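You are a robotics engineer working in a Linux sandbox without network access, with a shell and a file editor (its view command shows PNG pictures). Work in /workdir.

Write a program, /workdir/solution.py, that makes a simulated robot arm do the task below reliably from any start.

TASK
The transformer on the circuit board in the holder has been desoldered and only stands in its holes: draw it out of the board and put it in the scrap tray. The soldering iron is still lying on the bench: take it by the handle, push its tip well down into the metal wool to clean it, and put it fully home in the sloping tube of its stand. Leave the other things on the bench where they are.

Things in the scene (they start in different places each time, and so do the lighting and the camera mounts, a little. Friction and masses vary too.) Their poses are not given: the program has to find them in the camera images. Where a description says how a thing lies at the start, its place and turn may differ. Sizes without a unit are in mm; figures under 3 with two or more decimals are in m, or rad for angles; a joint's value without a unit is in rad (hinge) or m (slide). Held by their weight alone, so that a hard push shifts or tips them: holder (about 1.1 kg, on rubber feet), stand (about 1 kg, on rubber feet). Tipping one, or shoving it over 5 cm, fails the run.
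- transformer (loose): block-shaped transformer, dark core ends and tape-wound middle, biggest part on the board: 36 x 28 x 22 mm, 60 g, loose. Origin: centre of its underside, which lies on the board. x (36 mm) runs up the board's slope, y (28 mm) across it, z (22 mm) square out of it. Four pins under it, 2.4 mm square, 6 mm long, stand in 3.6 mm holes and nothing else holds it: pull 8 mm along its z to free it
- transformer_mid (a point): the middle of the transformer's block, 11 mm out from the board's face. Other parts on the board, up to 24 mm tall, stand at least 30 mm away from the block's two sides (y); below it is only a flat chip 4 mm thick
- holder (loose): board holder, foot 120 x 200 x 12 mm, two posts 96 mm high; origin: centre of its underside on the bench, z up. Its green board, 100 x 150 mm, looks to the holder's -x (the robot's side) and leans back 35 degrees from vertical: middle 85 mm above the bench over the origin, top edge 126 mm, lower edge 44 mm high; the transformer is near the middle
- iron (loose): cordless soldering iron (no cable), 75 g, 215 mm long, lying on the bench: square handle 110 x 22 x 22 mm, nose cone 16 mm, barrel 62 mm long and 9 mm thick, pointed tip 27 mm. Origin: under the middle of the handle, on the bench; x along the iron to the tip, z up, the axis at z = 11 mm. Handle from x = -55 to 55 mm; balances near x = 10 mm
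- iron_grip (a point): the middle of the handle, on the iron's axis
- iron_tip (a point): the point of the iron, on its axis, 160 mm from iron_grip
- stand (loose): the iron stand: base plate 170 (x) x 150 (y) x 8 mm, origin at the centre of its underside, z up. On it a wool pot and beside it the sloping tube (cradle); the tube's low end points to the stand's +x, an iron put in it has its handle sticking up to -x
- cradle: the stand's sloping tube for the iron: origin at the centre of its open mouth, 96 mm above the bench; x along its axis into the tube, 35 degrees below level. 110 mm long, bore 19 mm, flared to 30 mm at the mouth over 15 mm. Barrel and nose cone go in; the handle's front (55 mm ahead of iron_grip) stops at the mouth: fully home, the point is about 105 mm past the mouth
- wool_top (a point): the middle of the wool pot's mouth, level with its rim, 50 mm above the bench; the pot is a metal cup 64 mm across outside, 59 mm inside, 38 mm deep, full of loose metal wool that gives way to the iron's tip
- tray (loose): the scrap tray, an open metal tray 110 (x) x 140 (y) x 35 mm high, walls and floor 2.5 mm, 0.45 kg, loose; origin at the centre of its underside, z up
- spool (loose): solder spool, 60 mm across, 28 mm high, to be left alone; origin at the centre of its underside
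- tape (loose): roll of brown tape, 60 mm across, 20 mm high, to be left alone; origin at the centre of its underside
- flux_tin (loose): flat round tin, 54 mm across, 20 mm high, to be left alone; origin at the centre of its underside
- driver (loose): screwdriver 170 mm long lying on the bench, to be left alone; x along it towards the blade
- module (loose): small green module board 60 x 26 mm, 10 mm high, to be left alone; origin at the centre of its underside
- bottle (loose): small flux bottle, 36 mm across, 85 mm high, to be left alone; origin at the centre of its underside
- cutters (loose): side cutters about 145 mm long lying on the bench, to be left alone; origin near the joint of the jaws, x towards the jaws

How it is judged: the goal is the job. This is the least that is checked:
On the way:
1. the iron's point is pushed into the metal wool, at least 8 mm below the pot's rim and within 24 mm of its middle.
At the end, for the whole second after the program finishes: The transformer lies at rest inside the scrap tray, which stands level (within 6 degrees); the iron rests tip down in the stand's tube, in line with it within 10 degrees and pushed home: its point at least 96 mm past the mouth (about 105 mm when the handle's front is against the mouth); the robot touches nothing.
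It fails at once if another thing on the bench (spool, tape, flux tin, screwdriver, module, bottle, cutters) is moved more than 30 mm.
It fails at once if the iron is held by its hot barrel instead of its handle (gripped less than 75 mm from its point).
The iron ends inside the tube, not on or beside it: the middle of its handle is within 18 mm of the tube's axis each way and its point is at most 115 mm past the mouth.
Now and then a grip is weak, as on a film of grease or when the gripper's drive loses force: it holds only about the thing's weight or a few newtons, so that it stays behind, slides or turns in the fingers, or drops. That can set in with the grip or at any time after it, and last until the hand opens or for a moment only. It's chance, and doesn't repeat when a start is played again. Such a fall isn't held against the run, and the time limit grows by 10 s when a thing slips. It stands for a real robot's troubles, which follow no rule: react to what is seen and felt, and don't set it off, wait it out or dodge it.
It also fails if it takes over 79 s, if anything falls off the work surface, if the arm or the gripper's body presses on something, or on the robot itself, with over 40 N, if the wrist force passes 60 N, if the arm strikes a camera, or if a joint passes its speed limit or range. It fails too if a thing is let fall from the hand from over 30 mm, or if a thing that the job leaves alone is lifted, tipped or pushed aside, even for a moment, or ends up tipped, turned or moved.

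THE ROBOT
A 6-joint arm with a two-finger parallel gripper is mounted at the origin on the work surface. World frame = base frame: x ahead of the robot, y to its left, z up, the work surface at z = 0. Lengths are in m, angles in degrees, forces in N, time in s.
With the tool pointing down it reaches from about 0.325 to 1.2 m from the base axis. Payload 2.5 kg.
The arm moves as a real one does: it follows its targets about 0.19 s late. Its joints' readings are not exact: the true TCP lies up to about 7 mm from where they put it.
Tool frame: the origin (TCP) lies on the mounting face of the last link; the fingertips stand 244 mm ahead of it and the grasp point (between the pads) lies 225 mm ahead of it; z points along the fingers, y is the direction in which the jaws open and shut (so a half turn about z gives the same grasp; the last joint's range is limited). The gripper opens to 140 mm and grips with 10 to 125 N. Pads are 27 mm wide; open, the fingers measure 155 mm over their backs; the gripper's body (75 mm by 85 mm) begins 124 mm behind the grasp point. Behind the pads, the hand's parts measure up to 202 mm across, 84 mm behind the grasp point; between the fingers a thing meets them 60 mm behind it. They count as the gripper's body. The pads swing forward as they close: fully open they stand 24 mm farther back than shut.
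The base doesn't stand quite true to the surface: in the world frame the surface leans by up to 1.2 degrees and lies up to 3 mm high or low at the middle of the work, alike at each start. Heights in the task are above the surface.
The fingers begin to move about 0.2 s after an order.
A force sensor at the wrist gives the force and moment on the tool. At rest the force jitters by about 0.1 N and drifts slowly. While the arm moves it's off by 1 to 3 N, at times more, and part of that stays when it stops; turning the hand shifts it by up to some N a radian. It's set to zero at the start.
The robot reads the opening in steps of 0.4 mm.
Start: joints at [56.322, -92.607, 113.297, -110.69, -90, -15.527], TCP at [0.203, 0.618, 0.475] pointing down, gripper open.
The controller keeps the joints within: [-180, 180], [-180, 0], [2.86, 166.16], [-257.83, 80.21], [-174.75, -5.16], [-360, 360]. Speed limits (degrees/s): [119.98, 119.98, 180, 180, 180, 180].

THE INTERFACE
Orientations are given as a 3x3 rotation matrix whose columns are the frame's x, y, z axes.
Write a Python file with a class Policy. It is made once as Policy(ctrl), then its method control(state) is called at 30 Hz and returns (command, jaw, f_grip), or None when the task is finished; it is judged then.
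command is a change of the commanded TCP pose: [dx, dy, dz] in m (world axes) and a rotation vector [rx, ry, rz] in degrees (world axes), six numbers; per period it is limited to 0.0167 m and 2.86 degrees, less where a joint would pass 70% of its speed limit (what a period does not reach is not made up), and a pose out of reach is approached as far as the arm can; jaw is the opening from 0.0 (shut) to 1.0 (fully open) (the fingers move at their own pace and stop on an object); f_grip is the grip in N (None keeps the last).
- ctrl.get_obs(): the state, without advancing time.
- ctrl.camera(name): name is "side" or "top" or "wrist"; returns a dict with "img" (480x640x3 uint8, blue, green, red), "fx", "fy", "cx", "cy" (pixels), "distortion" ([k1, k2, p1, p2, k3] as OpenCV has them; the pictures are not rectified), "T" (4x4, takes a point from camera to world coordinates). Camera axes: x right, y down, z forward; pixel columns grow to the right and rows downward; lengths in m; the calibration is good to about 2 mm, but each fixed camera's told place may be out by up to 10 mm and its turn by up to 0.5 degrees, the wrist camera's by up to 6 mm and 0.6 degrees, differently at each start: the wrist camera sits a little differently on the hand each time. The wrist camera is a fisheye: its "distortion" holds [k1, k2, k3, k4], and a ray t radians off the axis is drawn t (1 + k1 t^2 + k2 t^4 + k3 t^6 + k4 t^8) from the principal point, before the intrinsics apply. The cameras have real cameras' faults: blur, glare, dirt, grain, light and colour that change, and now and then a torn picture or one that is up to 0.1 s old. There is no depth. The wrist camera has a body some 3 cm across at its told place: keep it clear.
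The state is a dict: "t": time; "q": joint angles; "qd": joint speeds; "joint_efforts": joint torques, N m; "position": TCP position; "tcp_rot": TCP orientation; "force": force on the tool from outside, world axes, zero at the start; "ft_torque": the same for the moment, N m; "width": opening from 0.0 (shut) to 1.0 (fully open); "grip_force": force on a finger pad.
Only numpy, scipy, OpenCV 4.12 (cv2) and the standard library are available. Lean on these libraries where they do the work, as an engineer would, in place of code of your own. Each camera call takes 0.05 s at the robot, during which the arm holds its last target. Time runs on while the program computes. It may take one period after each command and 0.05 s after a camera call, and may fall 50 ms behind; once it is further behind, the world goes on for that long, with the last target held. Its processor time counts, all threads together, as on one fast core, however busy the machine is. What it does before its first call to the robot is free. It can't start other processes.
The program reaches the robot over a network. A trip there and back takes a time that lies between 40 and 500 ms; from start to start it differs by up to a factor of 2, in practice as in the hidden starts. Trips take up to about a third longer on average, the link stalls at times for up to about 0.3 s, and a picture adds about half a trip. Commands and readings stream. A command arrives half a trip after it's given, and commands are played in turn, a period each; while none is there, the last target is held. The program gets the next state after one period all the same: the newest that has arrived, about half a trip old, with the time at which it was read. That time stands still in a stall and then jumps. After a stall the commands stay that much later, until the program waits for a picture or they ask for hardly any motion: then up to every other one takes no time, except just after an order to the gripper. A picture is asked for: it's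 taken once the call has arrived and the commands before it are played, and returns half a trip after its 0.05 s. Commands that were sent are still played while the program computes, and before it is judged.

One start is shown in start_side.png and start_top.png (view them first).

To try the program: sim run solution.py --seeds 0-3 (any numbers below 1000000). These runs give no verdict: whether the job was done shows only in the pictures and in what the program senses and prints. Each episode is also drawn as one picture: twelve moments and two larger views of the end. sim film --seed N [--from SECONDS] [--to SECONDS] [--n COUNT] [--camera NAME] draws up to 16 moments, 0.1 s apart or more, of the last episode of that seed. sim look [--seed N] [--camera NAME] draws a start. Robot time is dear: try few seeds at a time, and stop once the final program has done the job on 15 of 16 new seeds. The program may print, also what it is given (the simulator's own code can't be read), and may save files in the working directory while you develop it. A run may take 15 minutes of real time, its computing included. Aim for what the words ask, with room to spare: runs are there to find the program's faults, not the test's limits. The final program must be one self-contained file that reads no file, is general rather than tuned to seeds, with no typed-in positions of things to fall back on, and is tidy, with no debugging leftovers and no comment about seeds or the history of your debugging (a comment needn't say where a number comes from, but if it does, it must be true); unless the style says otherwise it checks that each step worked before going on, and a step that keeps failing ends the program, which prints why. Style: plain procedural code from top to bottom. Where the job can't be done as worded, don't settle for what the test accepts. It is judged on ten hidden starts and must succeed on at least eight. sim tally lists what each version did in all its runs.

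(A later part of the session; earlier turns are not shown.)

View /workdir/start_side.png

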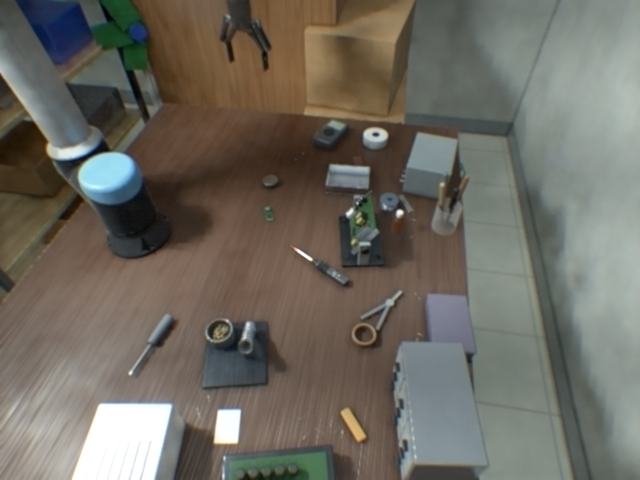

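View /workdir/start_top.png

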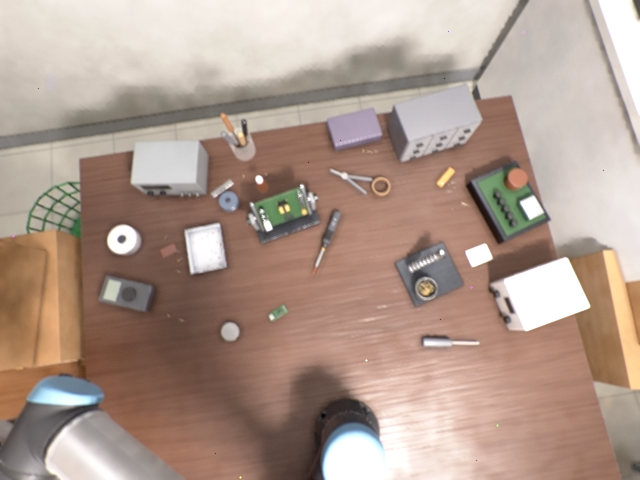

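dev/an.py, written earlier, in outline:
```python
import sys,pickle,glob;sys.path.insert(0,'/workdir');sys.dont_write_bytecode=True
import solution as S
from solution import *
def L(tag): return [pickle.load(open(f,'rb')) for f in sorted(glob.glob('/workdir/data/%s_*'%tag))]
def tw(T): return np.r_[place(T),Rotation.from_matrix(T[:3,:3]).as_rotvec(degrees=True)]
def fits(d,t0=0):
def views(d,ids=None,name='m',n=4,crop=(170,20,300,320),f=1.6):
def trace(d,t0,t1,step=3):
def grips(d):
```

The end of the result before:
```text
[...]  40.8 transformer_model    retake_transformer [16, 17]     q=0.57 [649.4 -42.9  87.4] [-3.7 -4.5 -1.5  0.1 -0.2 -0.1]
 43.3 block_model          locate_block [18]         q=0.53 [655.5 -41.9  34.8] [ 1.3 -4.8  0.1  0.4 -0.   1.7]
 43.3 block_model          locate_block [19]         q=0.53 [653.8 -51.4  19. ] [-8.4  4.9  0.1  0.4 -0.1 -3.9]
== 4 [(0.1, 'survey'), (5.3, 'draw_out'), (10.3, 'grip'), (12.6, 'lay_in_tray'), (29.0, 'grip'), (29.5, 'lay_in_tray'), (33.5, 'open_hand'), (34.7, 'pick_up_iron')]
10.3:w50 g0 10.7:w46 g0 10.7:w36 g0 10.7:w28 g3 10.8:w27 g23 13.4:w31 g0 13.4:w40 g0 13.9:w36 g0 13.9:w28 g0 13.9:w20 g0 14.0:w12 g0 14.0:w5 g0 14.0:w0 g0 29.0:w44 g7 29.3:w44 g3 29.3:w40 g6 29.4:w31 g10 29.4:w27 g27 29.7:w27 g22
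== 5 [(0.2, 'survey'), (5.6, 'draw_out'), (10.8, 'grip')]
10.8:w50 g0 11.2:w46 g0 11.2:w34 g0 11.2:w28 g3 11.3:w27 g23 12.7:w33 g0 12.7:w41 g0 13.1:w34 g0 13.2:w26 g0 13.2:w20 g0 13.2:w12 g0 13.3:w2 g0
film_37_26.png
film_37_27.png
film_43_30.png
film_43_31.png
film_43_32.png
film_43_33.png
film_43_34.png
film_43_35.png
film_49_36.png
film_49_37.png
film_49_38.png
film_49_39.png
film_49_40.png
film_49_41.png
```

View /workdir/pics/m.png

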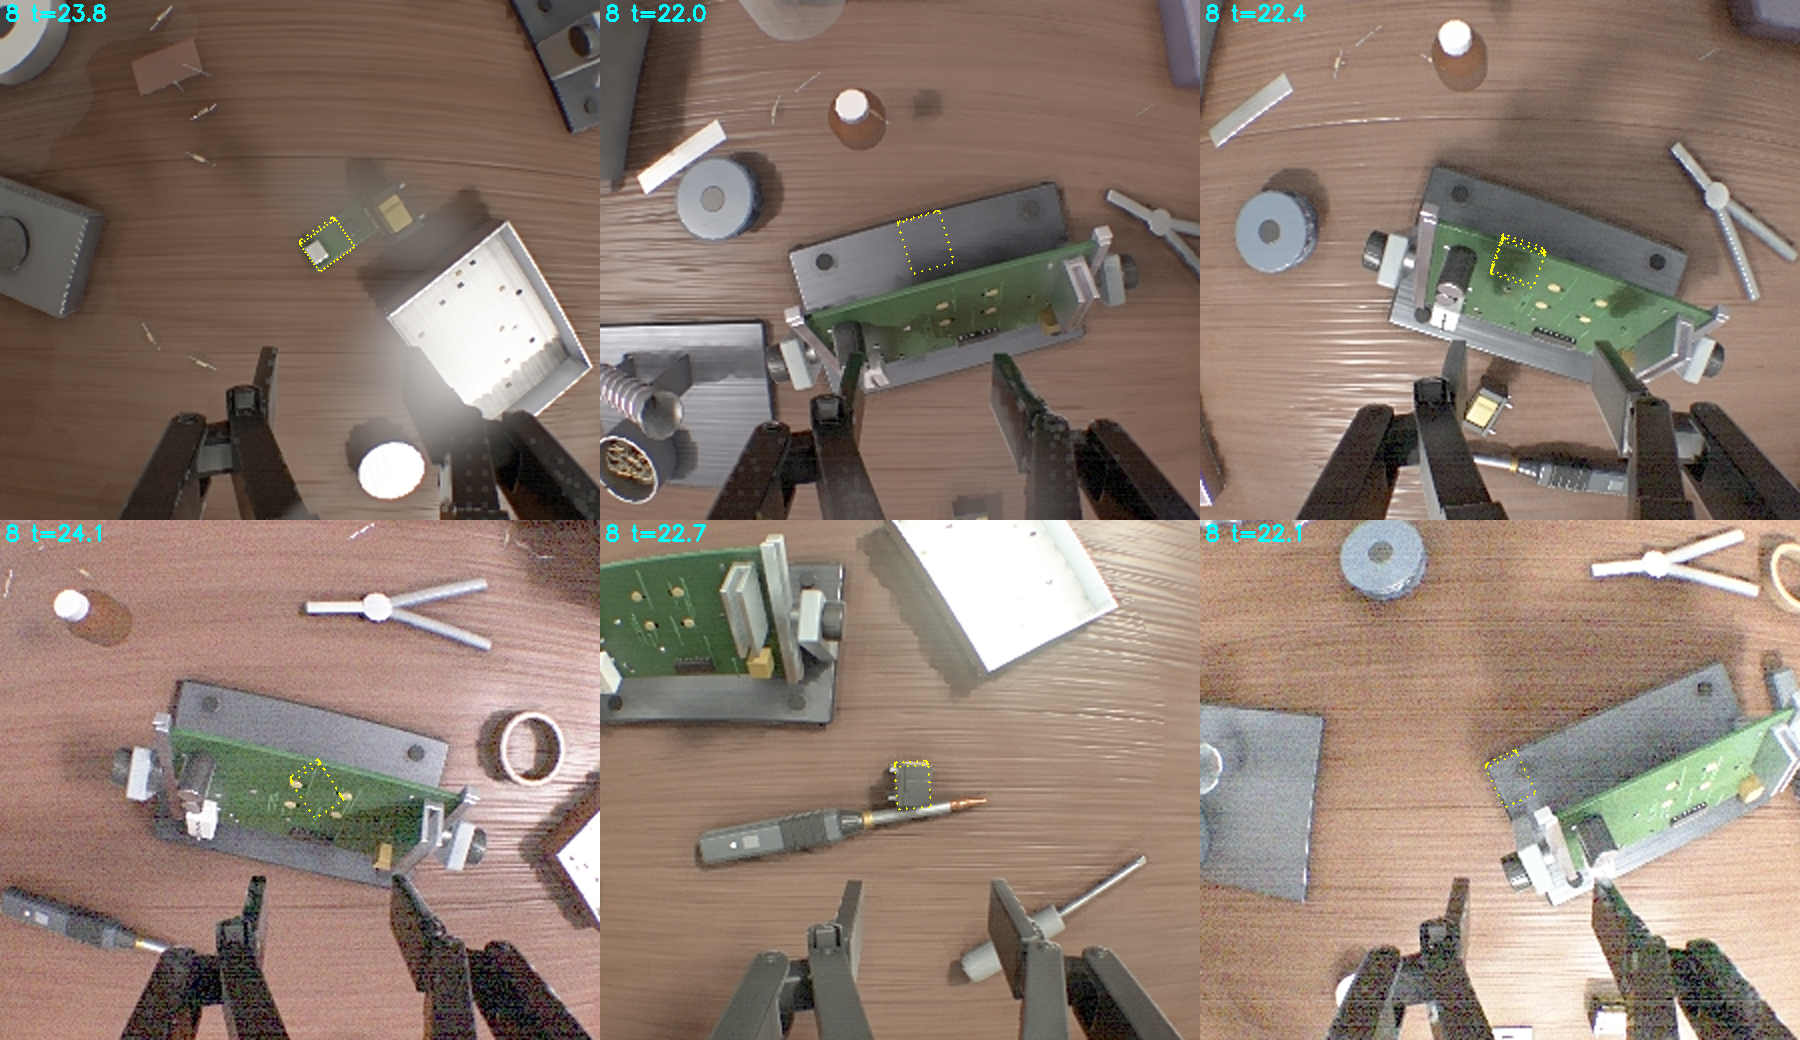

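```bash
cd /workdir; sim film --seed 34 --from 42 --to 48.1 --n 8 --camera side; sim film --seed 38 --from 33 --to 37.2 --n 8 --camera side;  cd dev; python3 -c "
from an import *
D=L('g')
for k,d in enumerate(D):
  print('==',k,[(round(e[0],1),e[1]) for e in d['ev']]);grips(d)
  if any(e[1]=='open_hand' and e[0]>20 for e in d['ev']) or 1:
    d['fits']=[f for f in d['fits'] if f['by'] not in('find','see_stowed_iron') or f['q']==max(g['q'] for g in d['fits'] if g['ids']==f['ids'])]
    fits(d,26)
d=L('f')[4];fits(d,34)
" | cut -c1-330
```

View /workdir/pics/film_43_34.png

View /workdir/pics/film_49_38.png

```text
picture: /workdir/pics/part_1_34.png
picture: /workdir/pics/part_2_38.png
== 0 [(0.1, 'survey'), (5.1, 'draw_out'), (10.1, 'grip'), (12.4, 'lay_in_tray'), (16.3, 'open_hand'), (17.6, 'pick_up_iron'), (21.8, 'grip'), (23.1, 'clean_tip'), (37.3, 'pick_up_iron'), (44.7, 'grip'), (53.1, 'open_hand')]
10.1:w50 g0 10.4:w44 g0 10.5:w36 g0 10.5:w28 g3 10.6:w27 g23 21.8:w46 g0 22.1:w38 g0 22.2:w32 g0 22.2:w22 g4 22.2:w21 g20 31.2:w27 g0 31.2:w33 g0 31.3:w41 g0 31.7:w36 g0 31.7:w28 g0 31.7:w20 g0 31.9:w0 g0 44.7:w46 g0 45.0:w40 g0 45.0:w34 g0 45.1:w24 g0 45.1:w21 g23
 26.7 iron_model           measure      [9]          q=0.65 [395.1 229.3 216.2] [-0.6  0.1 -0.7  0.  -0.9  0. ]
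 26.7 stand_model          measure      [10]         q=0.66 [423.5 320.7   1.3] [-1.6  0.3 -1.7  0.4 -0.2  0.7]
 30.4 iron_model           measure      [11]         q=0.63 [397.4 228.6 214.8] [ 0.1  0.1 -0.3  0.  -0.4  0.1]
 37.3 iron_model           find         [12, 13]     q=0.50 [471.3 197.5  16.9] [ 1.9  0.1 -1.  -0.1 -0.2 -3.2]
 40.4 iron_model           measure      [15]         q=0.50 [472.1 197.6  16.7] [-0.2 -0.7 -0.2  0.1  0.9  0.6]
 41.4 iron_model           measure      [16]         q=0.51 [471.8 197.3  17. ] [-0.1  0.4  0.4  0.   0.1  0. ]
 46.0 iron_model           measure      [17]         q=0.50 [472.  196.8  41.3] [-0.6 -0.1 -0.7  0.  -0.1 -0.1]
 48.1 iron_model           measure      [18]         q=0.49 [481.8 147.8 198.2] [-0.5  0.3  0.   0.   0.4  0.1]
 48.1 stand_model          measure      [19]         q=0.75 [422.8 322.4   0.5] [ 1.8  0.4 -0.8  0.  -0.3  0. ]
 54.4 stand_model          measure      [20]         q=0.71 [423.3 321.2   0.7] [-1.2 -0.3  0.2 -0.1 -0.4  0.2]
 54.4 handle_model         see_stowed_iron [21]         q=0.37 [472.4 240.  129.2] [ 5.2 -1.3 -1.2  0.1  2.6 -0.3]
 54.4 handle_model         see_stowed_iron [22]         q=0.39 [472.3 241.4 128.8] [ 1.5 -1.5 -0.7  0.   0.3 -0.1]
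== 1 [(0.2, 'survey'), (5.2, 'draw_out'), (10.2, 'grip'), (12.6, 'lay_in_tray'), (16.9, 'open_hand'), (18.2, 'pick_up_iron'), (22.9, 'grip'), (24.2, 'clean_tip'), (38.7, 'open_hand'), (41.9, 'grip'), (42.6, 'open_hand')]
10.2:w50 g0 10.6:w40 g0 10.6:w32 g0 10.7:w27 g23 22.9:w46 g0 23.2:w42 g0 23.2:w34 g0 23.3:w26 g0 23.3:w21 g20 33.7:w23 g0 33.8:w31 g0 33.8:w39 g0 33.9:w42 g0 34.2:w32 g0 34.3:w24 g0 34.3:w15 g0 34.3:w7 g0 34.4:w1 g0 41.9:w46 g0 42.3:w36 g0 42.3:w28 g0 42.4:w19 g0 42.4:w11 g0 42.4:w3 g0
 26.5 iron_model           measure      [9]          q=0.79 [499.6 132.9 217.8] [-0.6  0.6 -0.1  0.   0.6  0.1]
 26.5 stand_model          measure      [10]         q=0.76 [552.3 210.4  -0.4] [-1.8 -0.1 -3.7  0.4  0.1 -0.1]
 30.4 iron_model           measure      [11]         q=0.81 [500.9 130.6 213.6] [-0.2  0.6 -0.1  0.   0.6  0.1]
 32.0 iron_model           measure      [12]         q=0.72 [556.1  27.6 196. ] [-0.5  0.5 -0.3  0.   0.6  0.1]
 32.0 stand_model          measure      [13]         q=0.79 [552.3 212.   -0.3] [ 1.6  0.4  0.1 -0.2  0.1  0.2]
 40.1 stand_model          measure      [14]         q=0.77 [552.2 210.8   0.9] [-1.2 -0.1  1.1 -0.1 -0.1  0. ]
 40.1 handle_model         see_stowed_iron [15]         q=0.46 [570.7 116.7 133.3] [ 0.3  2.1 -0.9 -0.4 -1.1 -0. ]
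 49.0 iron_model           find         [17, 18]     q=0.24 [567.4  -4.3  38.3] [17.1  7.3 -0.4 -0.1 -2.4 -1.2]
 49.0 iron_model           find         [17, 16]     q=0.34 [589.3 117.6  20. ] [ 3.3 -2.3  1.9 -0.1  2.5 -2.3]
 55.3 iron_model           find         [20, 21]     q=0.27 [567.5  -4.1  38.2] [17.2  7.2 -0.5 -0.1 -2.3 -1.2]
 55.3 iron_model           find         [20, 19]     q=0.31 [588.  104.1  29.7] [16.4 -1.2 -9.1 -0.  -1.3 -6.3]
 61.7 iron_model           find         [23, 22]     q=0.33 [582.   73.2  26.4] [-6.8 -3.6  0.9 -0.  -1.3 -6.6]
 61.7 iron_model           find         [23, 24]     q=0.25 [566.5 -29.5  14.4] [-10.3   3.8  -2.3  -0.1   0.1   6.8]
== 2 [(0.2, 'survey'), (5.5, 'draw_out'), (10.7, 'grip'), (13.1, 'lay_in_tray'), (17.4, 'open_hand'), (18.7, 'pick_up_iron'), (23.1, 'grip'), (31.1, 'pick_up_iron'), (39.1, 'grip'), (40.5, 'clean_tip'), (56.7, 'open_hand')]
10.7:w50 g0 11.1:w42 g0 11.1:w36 g0 11.1:w27 g23 23.1:w46 g0 23.5:w40 g0 23.5:w32 g0 23.5:w24 g0 23.6:w21 g20 23.8:w22 g6 23.9:w22 g2 24.3:w6 g0 24.3:w0 g0 39.1:w46 g0 39.5:w38 g0 39.5:w30 g0 39.5:w22 g5 39.6:w21 g21 50.4:w42 g0 51.2:w30 g0 51.2:w24 g0 51.3:w13 g0 51.3:w7 g0 51.3:w2 g0
 31.1 iron_model           find         [9, 8]       q=0.67 [497.3  31.4  12.4] [ 5.  -0.9 -5.9 -0.1  7.3 -0.3]
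 34.5 iron_model           measure      [11]         q=0.66 [496.6  30.3  10.6] [ 1.3 -0.4 -1.7 -0.1 -1.3 -0. ]
 35.7 iron_model           measure      [12]         q=0.65 [496.6  30.8  11.2] [-0.4 -0.2  0.6  0.  -0.1 -0.3]
 40.5 iron_model           measure      [13]         q=0.72 [496.7  31.   36.3] [-0.2  0.1  0.1  0.   0.4  0. ]
 44.1 iron_model           measure      [14]         q=0.69 [ 452.3 -379.9  209.4] [-0.3 -0.2  1.   0.   0.4  0.1]
 44.1 stand_model          measure      [15]         q=0.70 [ 492.9 -291.6   -3.9] [ 0.5  1.5 -0.1  0.2 -0.2  0.1]
 48.1 iron_model           measure      [16]         q=0.78 [ 451.5 -380.9  208.4] [-0.1 -0.2  0.8  0.   0.4  0.1]
 49.9 iron_model           measure      [17]         q=0.70 [ 521.6 -474.   190.7] [-0.3  0.1  0.4  0.   0.4  0.1]
 49.9 stand_model          measure      [18]         q=0.77 [ 493.4 -290.6   -2.1] [ 1.  -0.5  1.8 -0.  -0.1 -0.1]
 58.2 stand_model          measure      [19]         q=0.69 [ 492.8 -291.8   -3.8] [-1.2  0.6 -1.7 -0.1 -0.1  0.3]
 58.2 handle_model         see_stowed_iron [20]         q=0.45 [ 526.8 -375.6  122. ] [ 0.5 -0.5 -0.7  0.1  0.2  1.9]
== 3 [(0.1, 'survey'), (5.1, 'draw_out'), (10.3, 'grip'), (12.7, 'lay_in_tray'), (16.6, 'open_hand'), (18.1, 'pick_up_iron'), (22.3, 'grip'), (23.7, 'clean_tip'), (31.4, 'pick_up_iron')]
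10.3:w50 g0 10.7:w46 g0 10.7:w38 g0 10.7:w32 g0 10.8:w27 g23 22.3:w46 g0 22.7:w40 g0 22.7:w32 g0 22.7:w24 g0 22.8:w21 g21 25.2:w27 g0 25.2:w31 g0 25.3:w40 g0 25.7:w36 g0 25.7:w28 g0 25.7:w20 g0 25.8:w12 g0 25.8:w5 g0 25.8:w0 g0
 31.4 iron_model           find         [11, 10]     q=0.54 [ 356.1 -486.5    6.4] [ 2.4  3.9 -4.6  0.  -0.1  1.7]
 36.7 iron_model           measure      [12]         q=0.62 [ 359.6 -487.6    6.9] [-3.6 -0.4  0.5  0.  -0.5  0.3]
== 4 [(0.2, 'survey'), (5.6, 'draw_out'), (11.0, 'grip'), (13.5, 'lay_in_tray'), (17.7, 'open_hand'), (19.1, 'pick_up_iron'), (23.6, 'grip'), (25.0, 'clean_tip'), (37.9, 'pick_up_iron'), (45.5, 'grip'), (46.9, 'clean_tip'), (60.6, 'open_hand'), (64.0, 'grip'), (65.5, 'open_hand'), (69.5, 'grip'), (70.6, 'open_hand')]
11.0:w50 g0 11.4:w44 g0 11.5:w36 g0 11.5:w28 g3 11.5:w27 g23 23.6:w46 g0 24.0:w38 g0 24.0:w28 g0 24.0:w21 g4 24.1:w21 g20 30.1:w42 g0 30.7:w34 g0 30.7:w26 g0 30.8:w20 g0 30.8:w12 g0 30.8:w2 g0 45.5:w46 g0 45.9:w38 g0 45.9:w30 g0 46.0:w22 g21 64.0:w46 g0 64.4:w40 g0 64.5:w30 g0 64.5:w21 g22 69.5:w46 g0 69.9:w38 g0 69.9:w30 g0 69.
 27.7 iron_model           measure      [9]          q=0.74 [431.3 260.4 216.1] [-0.1  0.3  0.5 -0.   0.1 -0.1]
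 27.7 stand_model          measure      [10]         q=0.76 [488.9 335.2   0. ] [-3.7 -2.3 -2.5  0.2  0.2  0.3]
 37.9 iron_model           find         [11, 12]     q=0.55 [401.2 149.4  15.4] [-2.2 -1.8  4.4  0.1 -0.1  2.3]
 40.8 iron_model           measure      [14]         q=0.67 [402.6 147.5  13.5] [-1.6 -1.8 -2.   0.1  0.1  0.1]
 42.0 iron_model           measure      [15]         q=0.72 [402.1 147.2  13.5] [-0.3  0.4  0.   0.1  0.1  0.1]
 46.9 iron_model           measure      [16]         q=0.71 [402.3 147.1  38.7] [-0.1 -0.2  0.2  0.1  0.3  0. ]
 49.4 iron_model           measure      [17]         q=0.67 [434.  256.6 213.8] [-0.1 -0.   0.6  0.   0.1  0.2]
 49.4 stand_model          measure      [18]         q=0.76 [488.9 335.2   0.2] [ 0.   0.   0.1 -0.   0.  -0. ]
 53.5 iron_model           measure      [19]         q=0.67 [434.1 256.5 213.7] [ 0.2 -0.   0.6  0.   0.   0.1]
 55.2 iron_model           measure      [20]         q=0.71 [487.8 152.5 196.9] [-0.2 -0.2  0.5  0.1  0.6 -0.1]
 55.2 stand_model          measure      [21]         q=0.76 [488.3 337.2  -0.7] [ 1.8  1.  -0.9  0.2  0.1  0.1]
 62.1 stand_model          measure      [22]         q=0.70 [488.  335.9   0.2] [-1.3  0.   0.9  0.1 -0.1 -0.1]
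 62.1 handle_model         see_stowed_iron [23]         q=0.49 [506.1 240.9 133.5] [-0.2  0.3 -0.1  0.2 -1.1 -0.8]
 67.2 stand_model          measure      [24]         q=0.76 [487.9 336.7   0.4] [ 0.7  0.3  0.2  0.2  0.1 -0.1]
 67.2 handle_model         see_stowed_iron [25]         q=0.37 [504.7 237.5 138.3] [-1.6  1.1  0.9  0.3 -1.2 -0.1]
 67.2 handle_model         see_stowed_iron [26]         q=0.40 [504.8 237.6 138.2] [-1.5  1.1  0.9  0.3 -1.2 -0.3]
 72.1 stand_model          measure      [27]         q=0.77 [488.1 337.2   0.5] [ 0.6 -0.1  0.1  0.1 -0.   0.1]
 72.1 handle_model         see_stowed_iron [28]         q=0.41 [508.5 250.4 126.5] [ 0.6  0.6 -1.2 -0.  -0.9 -1.3]
== 5 [(0.2, 'survey'), (5.6, 'draw_out'), (10.8, 'grip'), (13.2, 'lay_in_tray'), (17.3, 'open_hand'), (18.7, 'pick_up_iron'), (23.9, 'grip'), (25.2, 'clean_tip'), (40.7, 'open_hand'), (44.2, 'grip'), (44.9, 'open_hand')]
10.8:w50 g0 11.1:w42 g0 11.2:w34 g0 11.2:w28 g3 11.2:w27 g23 23.9:w46 g0 24.2:w40 g0 24.2:w32 g0 24.3:w24 g0 24.3:w21 g20 24.6:w21 g15 24.6:w21 g7 24.8:w20 g27 36.3:w25 g0 36.3:w35 g0 36.4:w41 g0 36.8:w36 g0 36.8:w28 g0 36.8:w20 g0 37.1:w0 g0 44.2:w46 g0 44.6:w40 g0 44.6:w34 g0 44.6:w26 g0 44.7:w17 g0 44.7:w9 g0 44.7:w2 g0
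 28.2 iron_model           measure      [9]          q=0.85 [ 413.5 -406.4  210.5] [ 0.1 -0.1 -1.1  0.   0.5  0.2]
 28.2 stand_model          measure      [10]         q=0.77 [ 431.6 -311.1   -4.6] [-0.4 -0.5 -1.7  0.3  0.1 -0.2]
 32.2 iron_model           measure      [11]         q=0.80 [ 414.6 -406.5  208.5] [ 0.4 -0.  -1.3  0.   0.5  0.2]
 33.8 iron_model           measure      [12]         q=0.74 [ 506.2 -478.9  191. ] [ 0.3 -0.  -1.4  0.   0.7  0.2]
 33.8 stand_model          measure      [13]         q=0.79 [ 431.7 -311.2   -4.3] [-0.1 -0.1  0.3 -0.3  0.1  0.1]
 42.2 stand_model          measure      [14]         q=0.72 [ 431.9 -311.8   -4.3] [-0.6 -0.1 -0.  -0.1 -0.2  0.2]
 42.2 handle_model         see_stowed_iron [15]         q=0.65 [ 485.7 -393.3  128.9] [-1.3  1.6 -0.9 -0.2 -3.8 -0.9]
 51.9 iron_model           find         [18, 17]     q=0.31 [ 486.8 -515.5   14.1] [ 0.1 -2.8  3.1  0.   0.3  0.5]
 58.3 iron_model           find         [21, 20]     q=0.32 [ 484.9 -501.    28. ] [16.2 -3.5 -3.5 -0.1  0.6 -1.3]
 64.9 iron_model           find         [24, 23]     q=0.30 [ 491.8 -528.2   35.1] [-10.8  -5.6   3.8  -0.    0.5  -0.9]
 34.7 block_model          locate_block [10]         q=0.60 [ 633.9 -180.1    5.8] [-3.9  4.  -0.1  0.  -0.4 -2.6]
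 34.7 block_model          locate_block [10]         q=0.37 [ 632.3 -180.2    6.1] [ -3.4   4.    0.2  -0.3  -0.1 -13.6]
 34.7 block_model          locate_block [10]         q=0.16 [ 626.6 -182.     6.1] [-6.7  1.3  0.2 -0.1 -0.  -5.3]
 34.7 block_model          locate_block [10]         q=0.47 [ 634.9 -189.3    6.1] [ 2.4 -3.9  0.2  0.2  0.1 24.3]
 34.7 block_model          locate_block [10]         q=0.57 [ 632.5 -184.4    6.1] [ 0.4  1.   0.2 -0.6 -0.1  6.5]
 34.7 block_model          locate_block [10]         q=0.50 [ 632.3 -184.4    6.1] [  0.6   0.9   0.2  -0.5   0.1 -11.9]
 34.7 block_model          locate_block [10]         q=0.19 [ 634.7 -183.1    5.8] [ 3.2 -0.8 -0.   0.   0.  -2.6]
 34.7 block_model          locate_block [10]         q=0.11 [ 631.5 -189.6    5.7] [-4.2  0.3 -0.2  0.1  0.   5.2]
 34.7 block_model          locate_block [10]         q=0.55 [ 634.  -180.2    5.7] [ 4.9 -2.5 -0.1 -0.   0.5 16.1]
 34.7 block_model          locate_block [10]         q=0.68 [ 632.9 -179.    22.2] [-5.4 -3.7 -0.3  0.1  0.4  2. ]
 34.7 block_model          locate_block [10]         q=0.33 [ 629.6 -179.9   22. ] [-5.7 -2.5 -0.1 -0.1 -0.   8.4]
 34.7 block_model          locate_block [10]         q=0.25 [ 628.1 -186.1   22. ] [-3.8  2.  -0.1 -0.  -0.   3.5]
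 34.7 block_model          locate_block [10]         q=0.46 [ 633.7 -187.1   21.9] [  1.2   1.6   0.    0.   -0.1 -24.3]
 34.7 block_model          locate_block [10]         q=0.58 [ 631.8 -183.    22.1] [ 0.3 -2.6 -0.2 -0.5 -0.  -6.6]
 34.7 block_model          locate_block [10]         q=0.55 [ 631.6 -183.1   22.1] [ 1.  -2.4 -0.2 -0.4 -0.1 11.7]
 34.7 block_model          locate_block [10]         q=0.28 [ 633.2 -182.3   21.9] [ 3.2 -0.9 -0.   0.1  0.1  1.4]
 34.7 block_model          locate_block [10]         q=0.21 [ 638.1 -177.1   22.1] [ 9.2  4.2 -0.2 -0.1 -0.1 -8.3]
 34.7 block_model          locate_block [10]         q=0.67 [ 633.2 -178.8   22.3] [  6.5   2.   -0.4  -0.1  -0.5 -15.9]
 34.7 block_model          locate_block [10]         q=0.38 [ 648.9 -178.9   14. ] [ 2.7  0.1 -6.5 -0.2 -3.1  0. ]
 34.7 block_model          locate_block [10]         q=0.21 [ 640.9 -175.5   13.9] [ 0.2 -0.  -2.2  0.  -4.2 -0.2]
 34.7 block_model          locate_block [10]         q=0.22 [ 636.3 -177.1   13.8] [ 0.9 -0.1  1.8 -0.1 -5.8 -0.1]
 34.7 block_model          locate_block [10]         q=0.59 [ 628.8 -176.3   14.1] [-3.5  0.2  1.8  0.3 24.9  0. ]
 34.7 block_model          locate_block [10]         q=0.64 [ 628.5 -176.5   14.2] [-0.5  0.3  1.2  0.2  6.2  0. ]
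 34.7 block_model          locate_block [10]         q=0.54 [ 628.2 -176.9   14.1] [  2.4   0.2   1.7   0.3 -11.9  -0.1]
 34.7 block_model          locate_block [10]         q=0.18 [ 627.6 -176.2   13.8] [ 5.7 -0.1  2.2  0.  -6.2 -0. ]
 34.7 block_model          locate_block [10]         q=0.26 [ 628.6 -179.9   13.9] [ 4.9  0.   6.3  0.1  0.7 -0.2]
 34.7 block_model          locate_block [10]         q=0.52 [ 629.3 -188.9   14. ] [-2.8  0.1  7.4  0.3 15.3  0. ]
 34.7 block_model          locate_block [10]         q=0.55 [ 629.6 -189.2   14. ] [-1.8  0.1  6.7  0.2 -3.2 -0. ]
 34.7 block_model          locate_block [10]         q=0.22 [ 628.7 -195.4   13.8] [-3.4 -0.1  1.   0.1 -7.   0. ]
 34.7 block_model          locate_block [10]         q=0.17 [ 627.9 -198.5   13.8] [-0.1 -0.1 -2.8  0.1 -4.7 -0. ]
 34.7 block_model          locate_block [10]         q=0.61 [ 638.3 -196.    14.1] [-5.8  0.2  0.4 -0.2 24.9  0.1]
 34.7 block_model          locate_block [10]         q=0.64 [ 638.4 -196.    13.9] [-2.   0.1 -0.9 -0.1  6.1  0.2]
 34.7 block_model          locate_block [10]         q=0.54 [ 638.7 -195.9   14. ] [  2.    0.1  -1.   -0.2 -12.7   0.2]
 34.7 block_model          locate_block [10]         q=0.10 [ 645.  -184.9   14. ] [-6.7  0.1  0.3  0.  -6.6  0.2]
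 34.7 block_model          locate_block [10]         q=0.25 [ 649.1 -182.1   13.9] [-6.1  0.  -4.9 -0.1 -2.   0.1]
 34.7 block_model          locate_block [10]         q=0.33 [ 642.5 -176.7   13.9] [-6.8 -0.  -0.5  0.1  6.5  0.1]
 34.7 block_model          locate_block [10]         q=0.71 [ 632.2 -176.3   17.1] [ 0.8  4.5  3.   2.9  0.8 -0.1]
 34.7 block_model          locate_block [10]         q=0.30 [ 627.1 -177.9   17.7] [ 0.2  2.5  2.1  6.9  0.  -0.3]
 34.7 block_model          locate_block [10]         q=0.23 [ 621.3 -179.4   17.9] [-0.   2.  -1.5  1.6 -0.1 -0. ]
 34.7 block_model          locate_block [10]         q=0.39 [ 624.2 -185.    17.6] [ 0.2  0.6  2.8 -9.3 -0.  -0.1]
 34.7 block_model          locate_block [10]         q=0.60 [ 631.6 -193.2   17.9] [ 0.  -7.   7.5 -6.2  0.1  0.2]
 34.7 block_model          locate_block [10]         q=0.34 [ 630.  -195.4   17.9] [-0.  -6.   2.7  0.9  0.   0.1]
 34.7 block_model          locate_block [10]         q=0.18 [ 629.4 -197.4   17.8] [ 0.1 -3.3 -0.9  2.2  0.2  0. ]
 34.7 block_model          locate_block [10]         q=0.20 [ 630.  -195.    17.9] [-0.   0.8  1.2  0.7 -0.  -0. ]
 34.7 block_model          locate_block [10]         q=0.71 [ 642.3 -196.4   17.4] [  0.5  -7.7  -1.5 -15.9  -0.2   0.2]
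 34.7 block_model          locate_block [10]         q=0.69 [ 642.5 -196.3   17.3] [ 0.6 -3.2 -3.4  2.9 -0.2  0.2]
 34.7 block_model          locate_block [10]         q=0.35 [ 642.4 -194.2   17.7] [ 0.2  0.4 -2.2  7.4 -0.   0.3]
 34.7 block_model          locate_block [10]         q=0.25 [ 641.6 -187.4   18. ] [-0.1 -1.2  1.7  2.7 -0.   0.1]
 34.7 block_model          locate_block [10]         q=0.37 [ 646.  -181.3   17.7] [ 0.2 -4.1 -2.7 -8.5 -0.2  0.2]
 34.7 block_model          locate_block [10]         q=0.60 [ 651.3 -183.3   17.9] [-0.   4.6 -7.4 -6.4 -0.1 -0.1]
 34.7 block_model          locate_block [10]         q=0.36 [ 646.8 -181.6   17.9] [ 0.   6.3 -2.5 -0.1 -0.  -0. ]
 34.7 block_model          locate_block [10]         q=0.28 [ 640.2 -178.8   17.8] [ 0.1  3.5  1.4 -0.4 -0.  -0. ]
 34.7 block_model          locate_block [10]         q=0.10 [ 632.8 -171.6   18. ] [-0.1 -1.9 -2.8  2.1  0.  -0.1]
 34.7 block_model          locate_block [10]         q=0.71 [ 632.2 -176.2   17.2] [  0.7   1.5   1.8 -16.2   0.9  -0.2]
 37.2 iron_model           measure      [11]         q=0.73 [442.6 -16.7  10.9] [-2.  12.9 -0.5 -0.1  0.7 -7.3]
 38.3 iron_model           measure      [12]         q=0.76 [442.7 -16.3  10.8] [-0.4  0.1 -0.1  0.1 -0.5 -0. ]
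```

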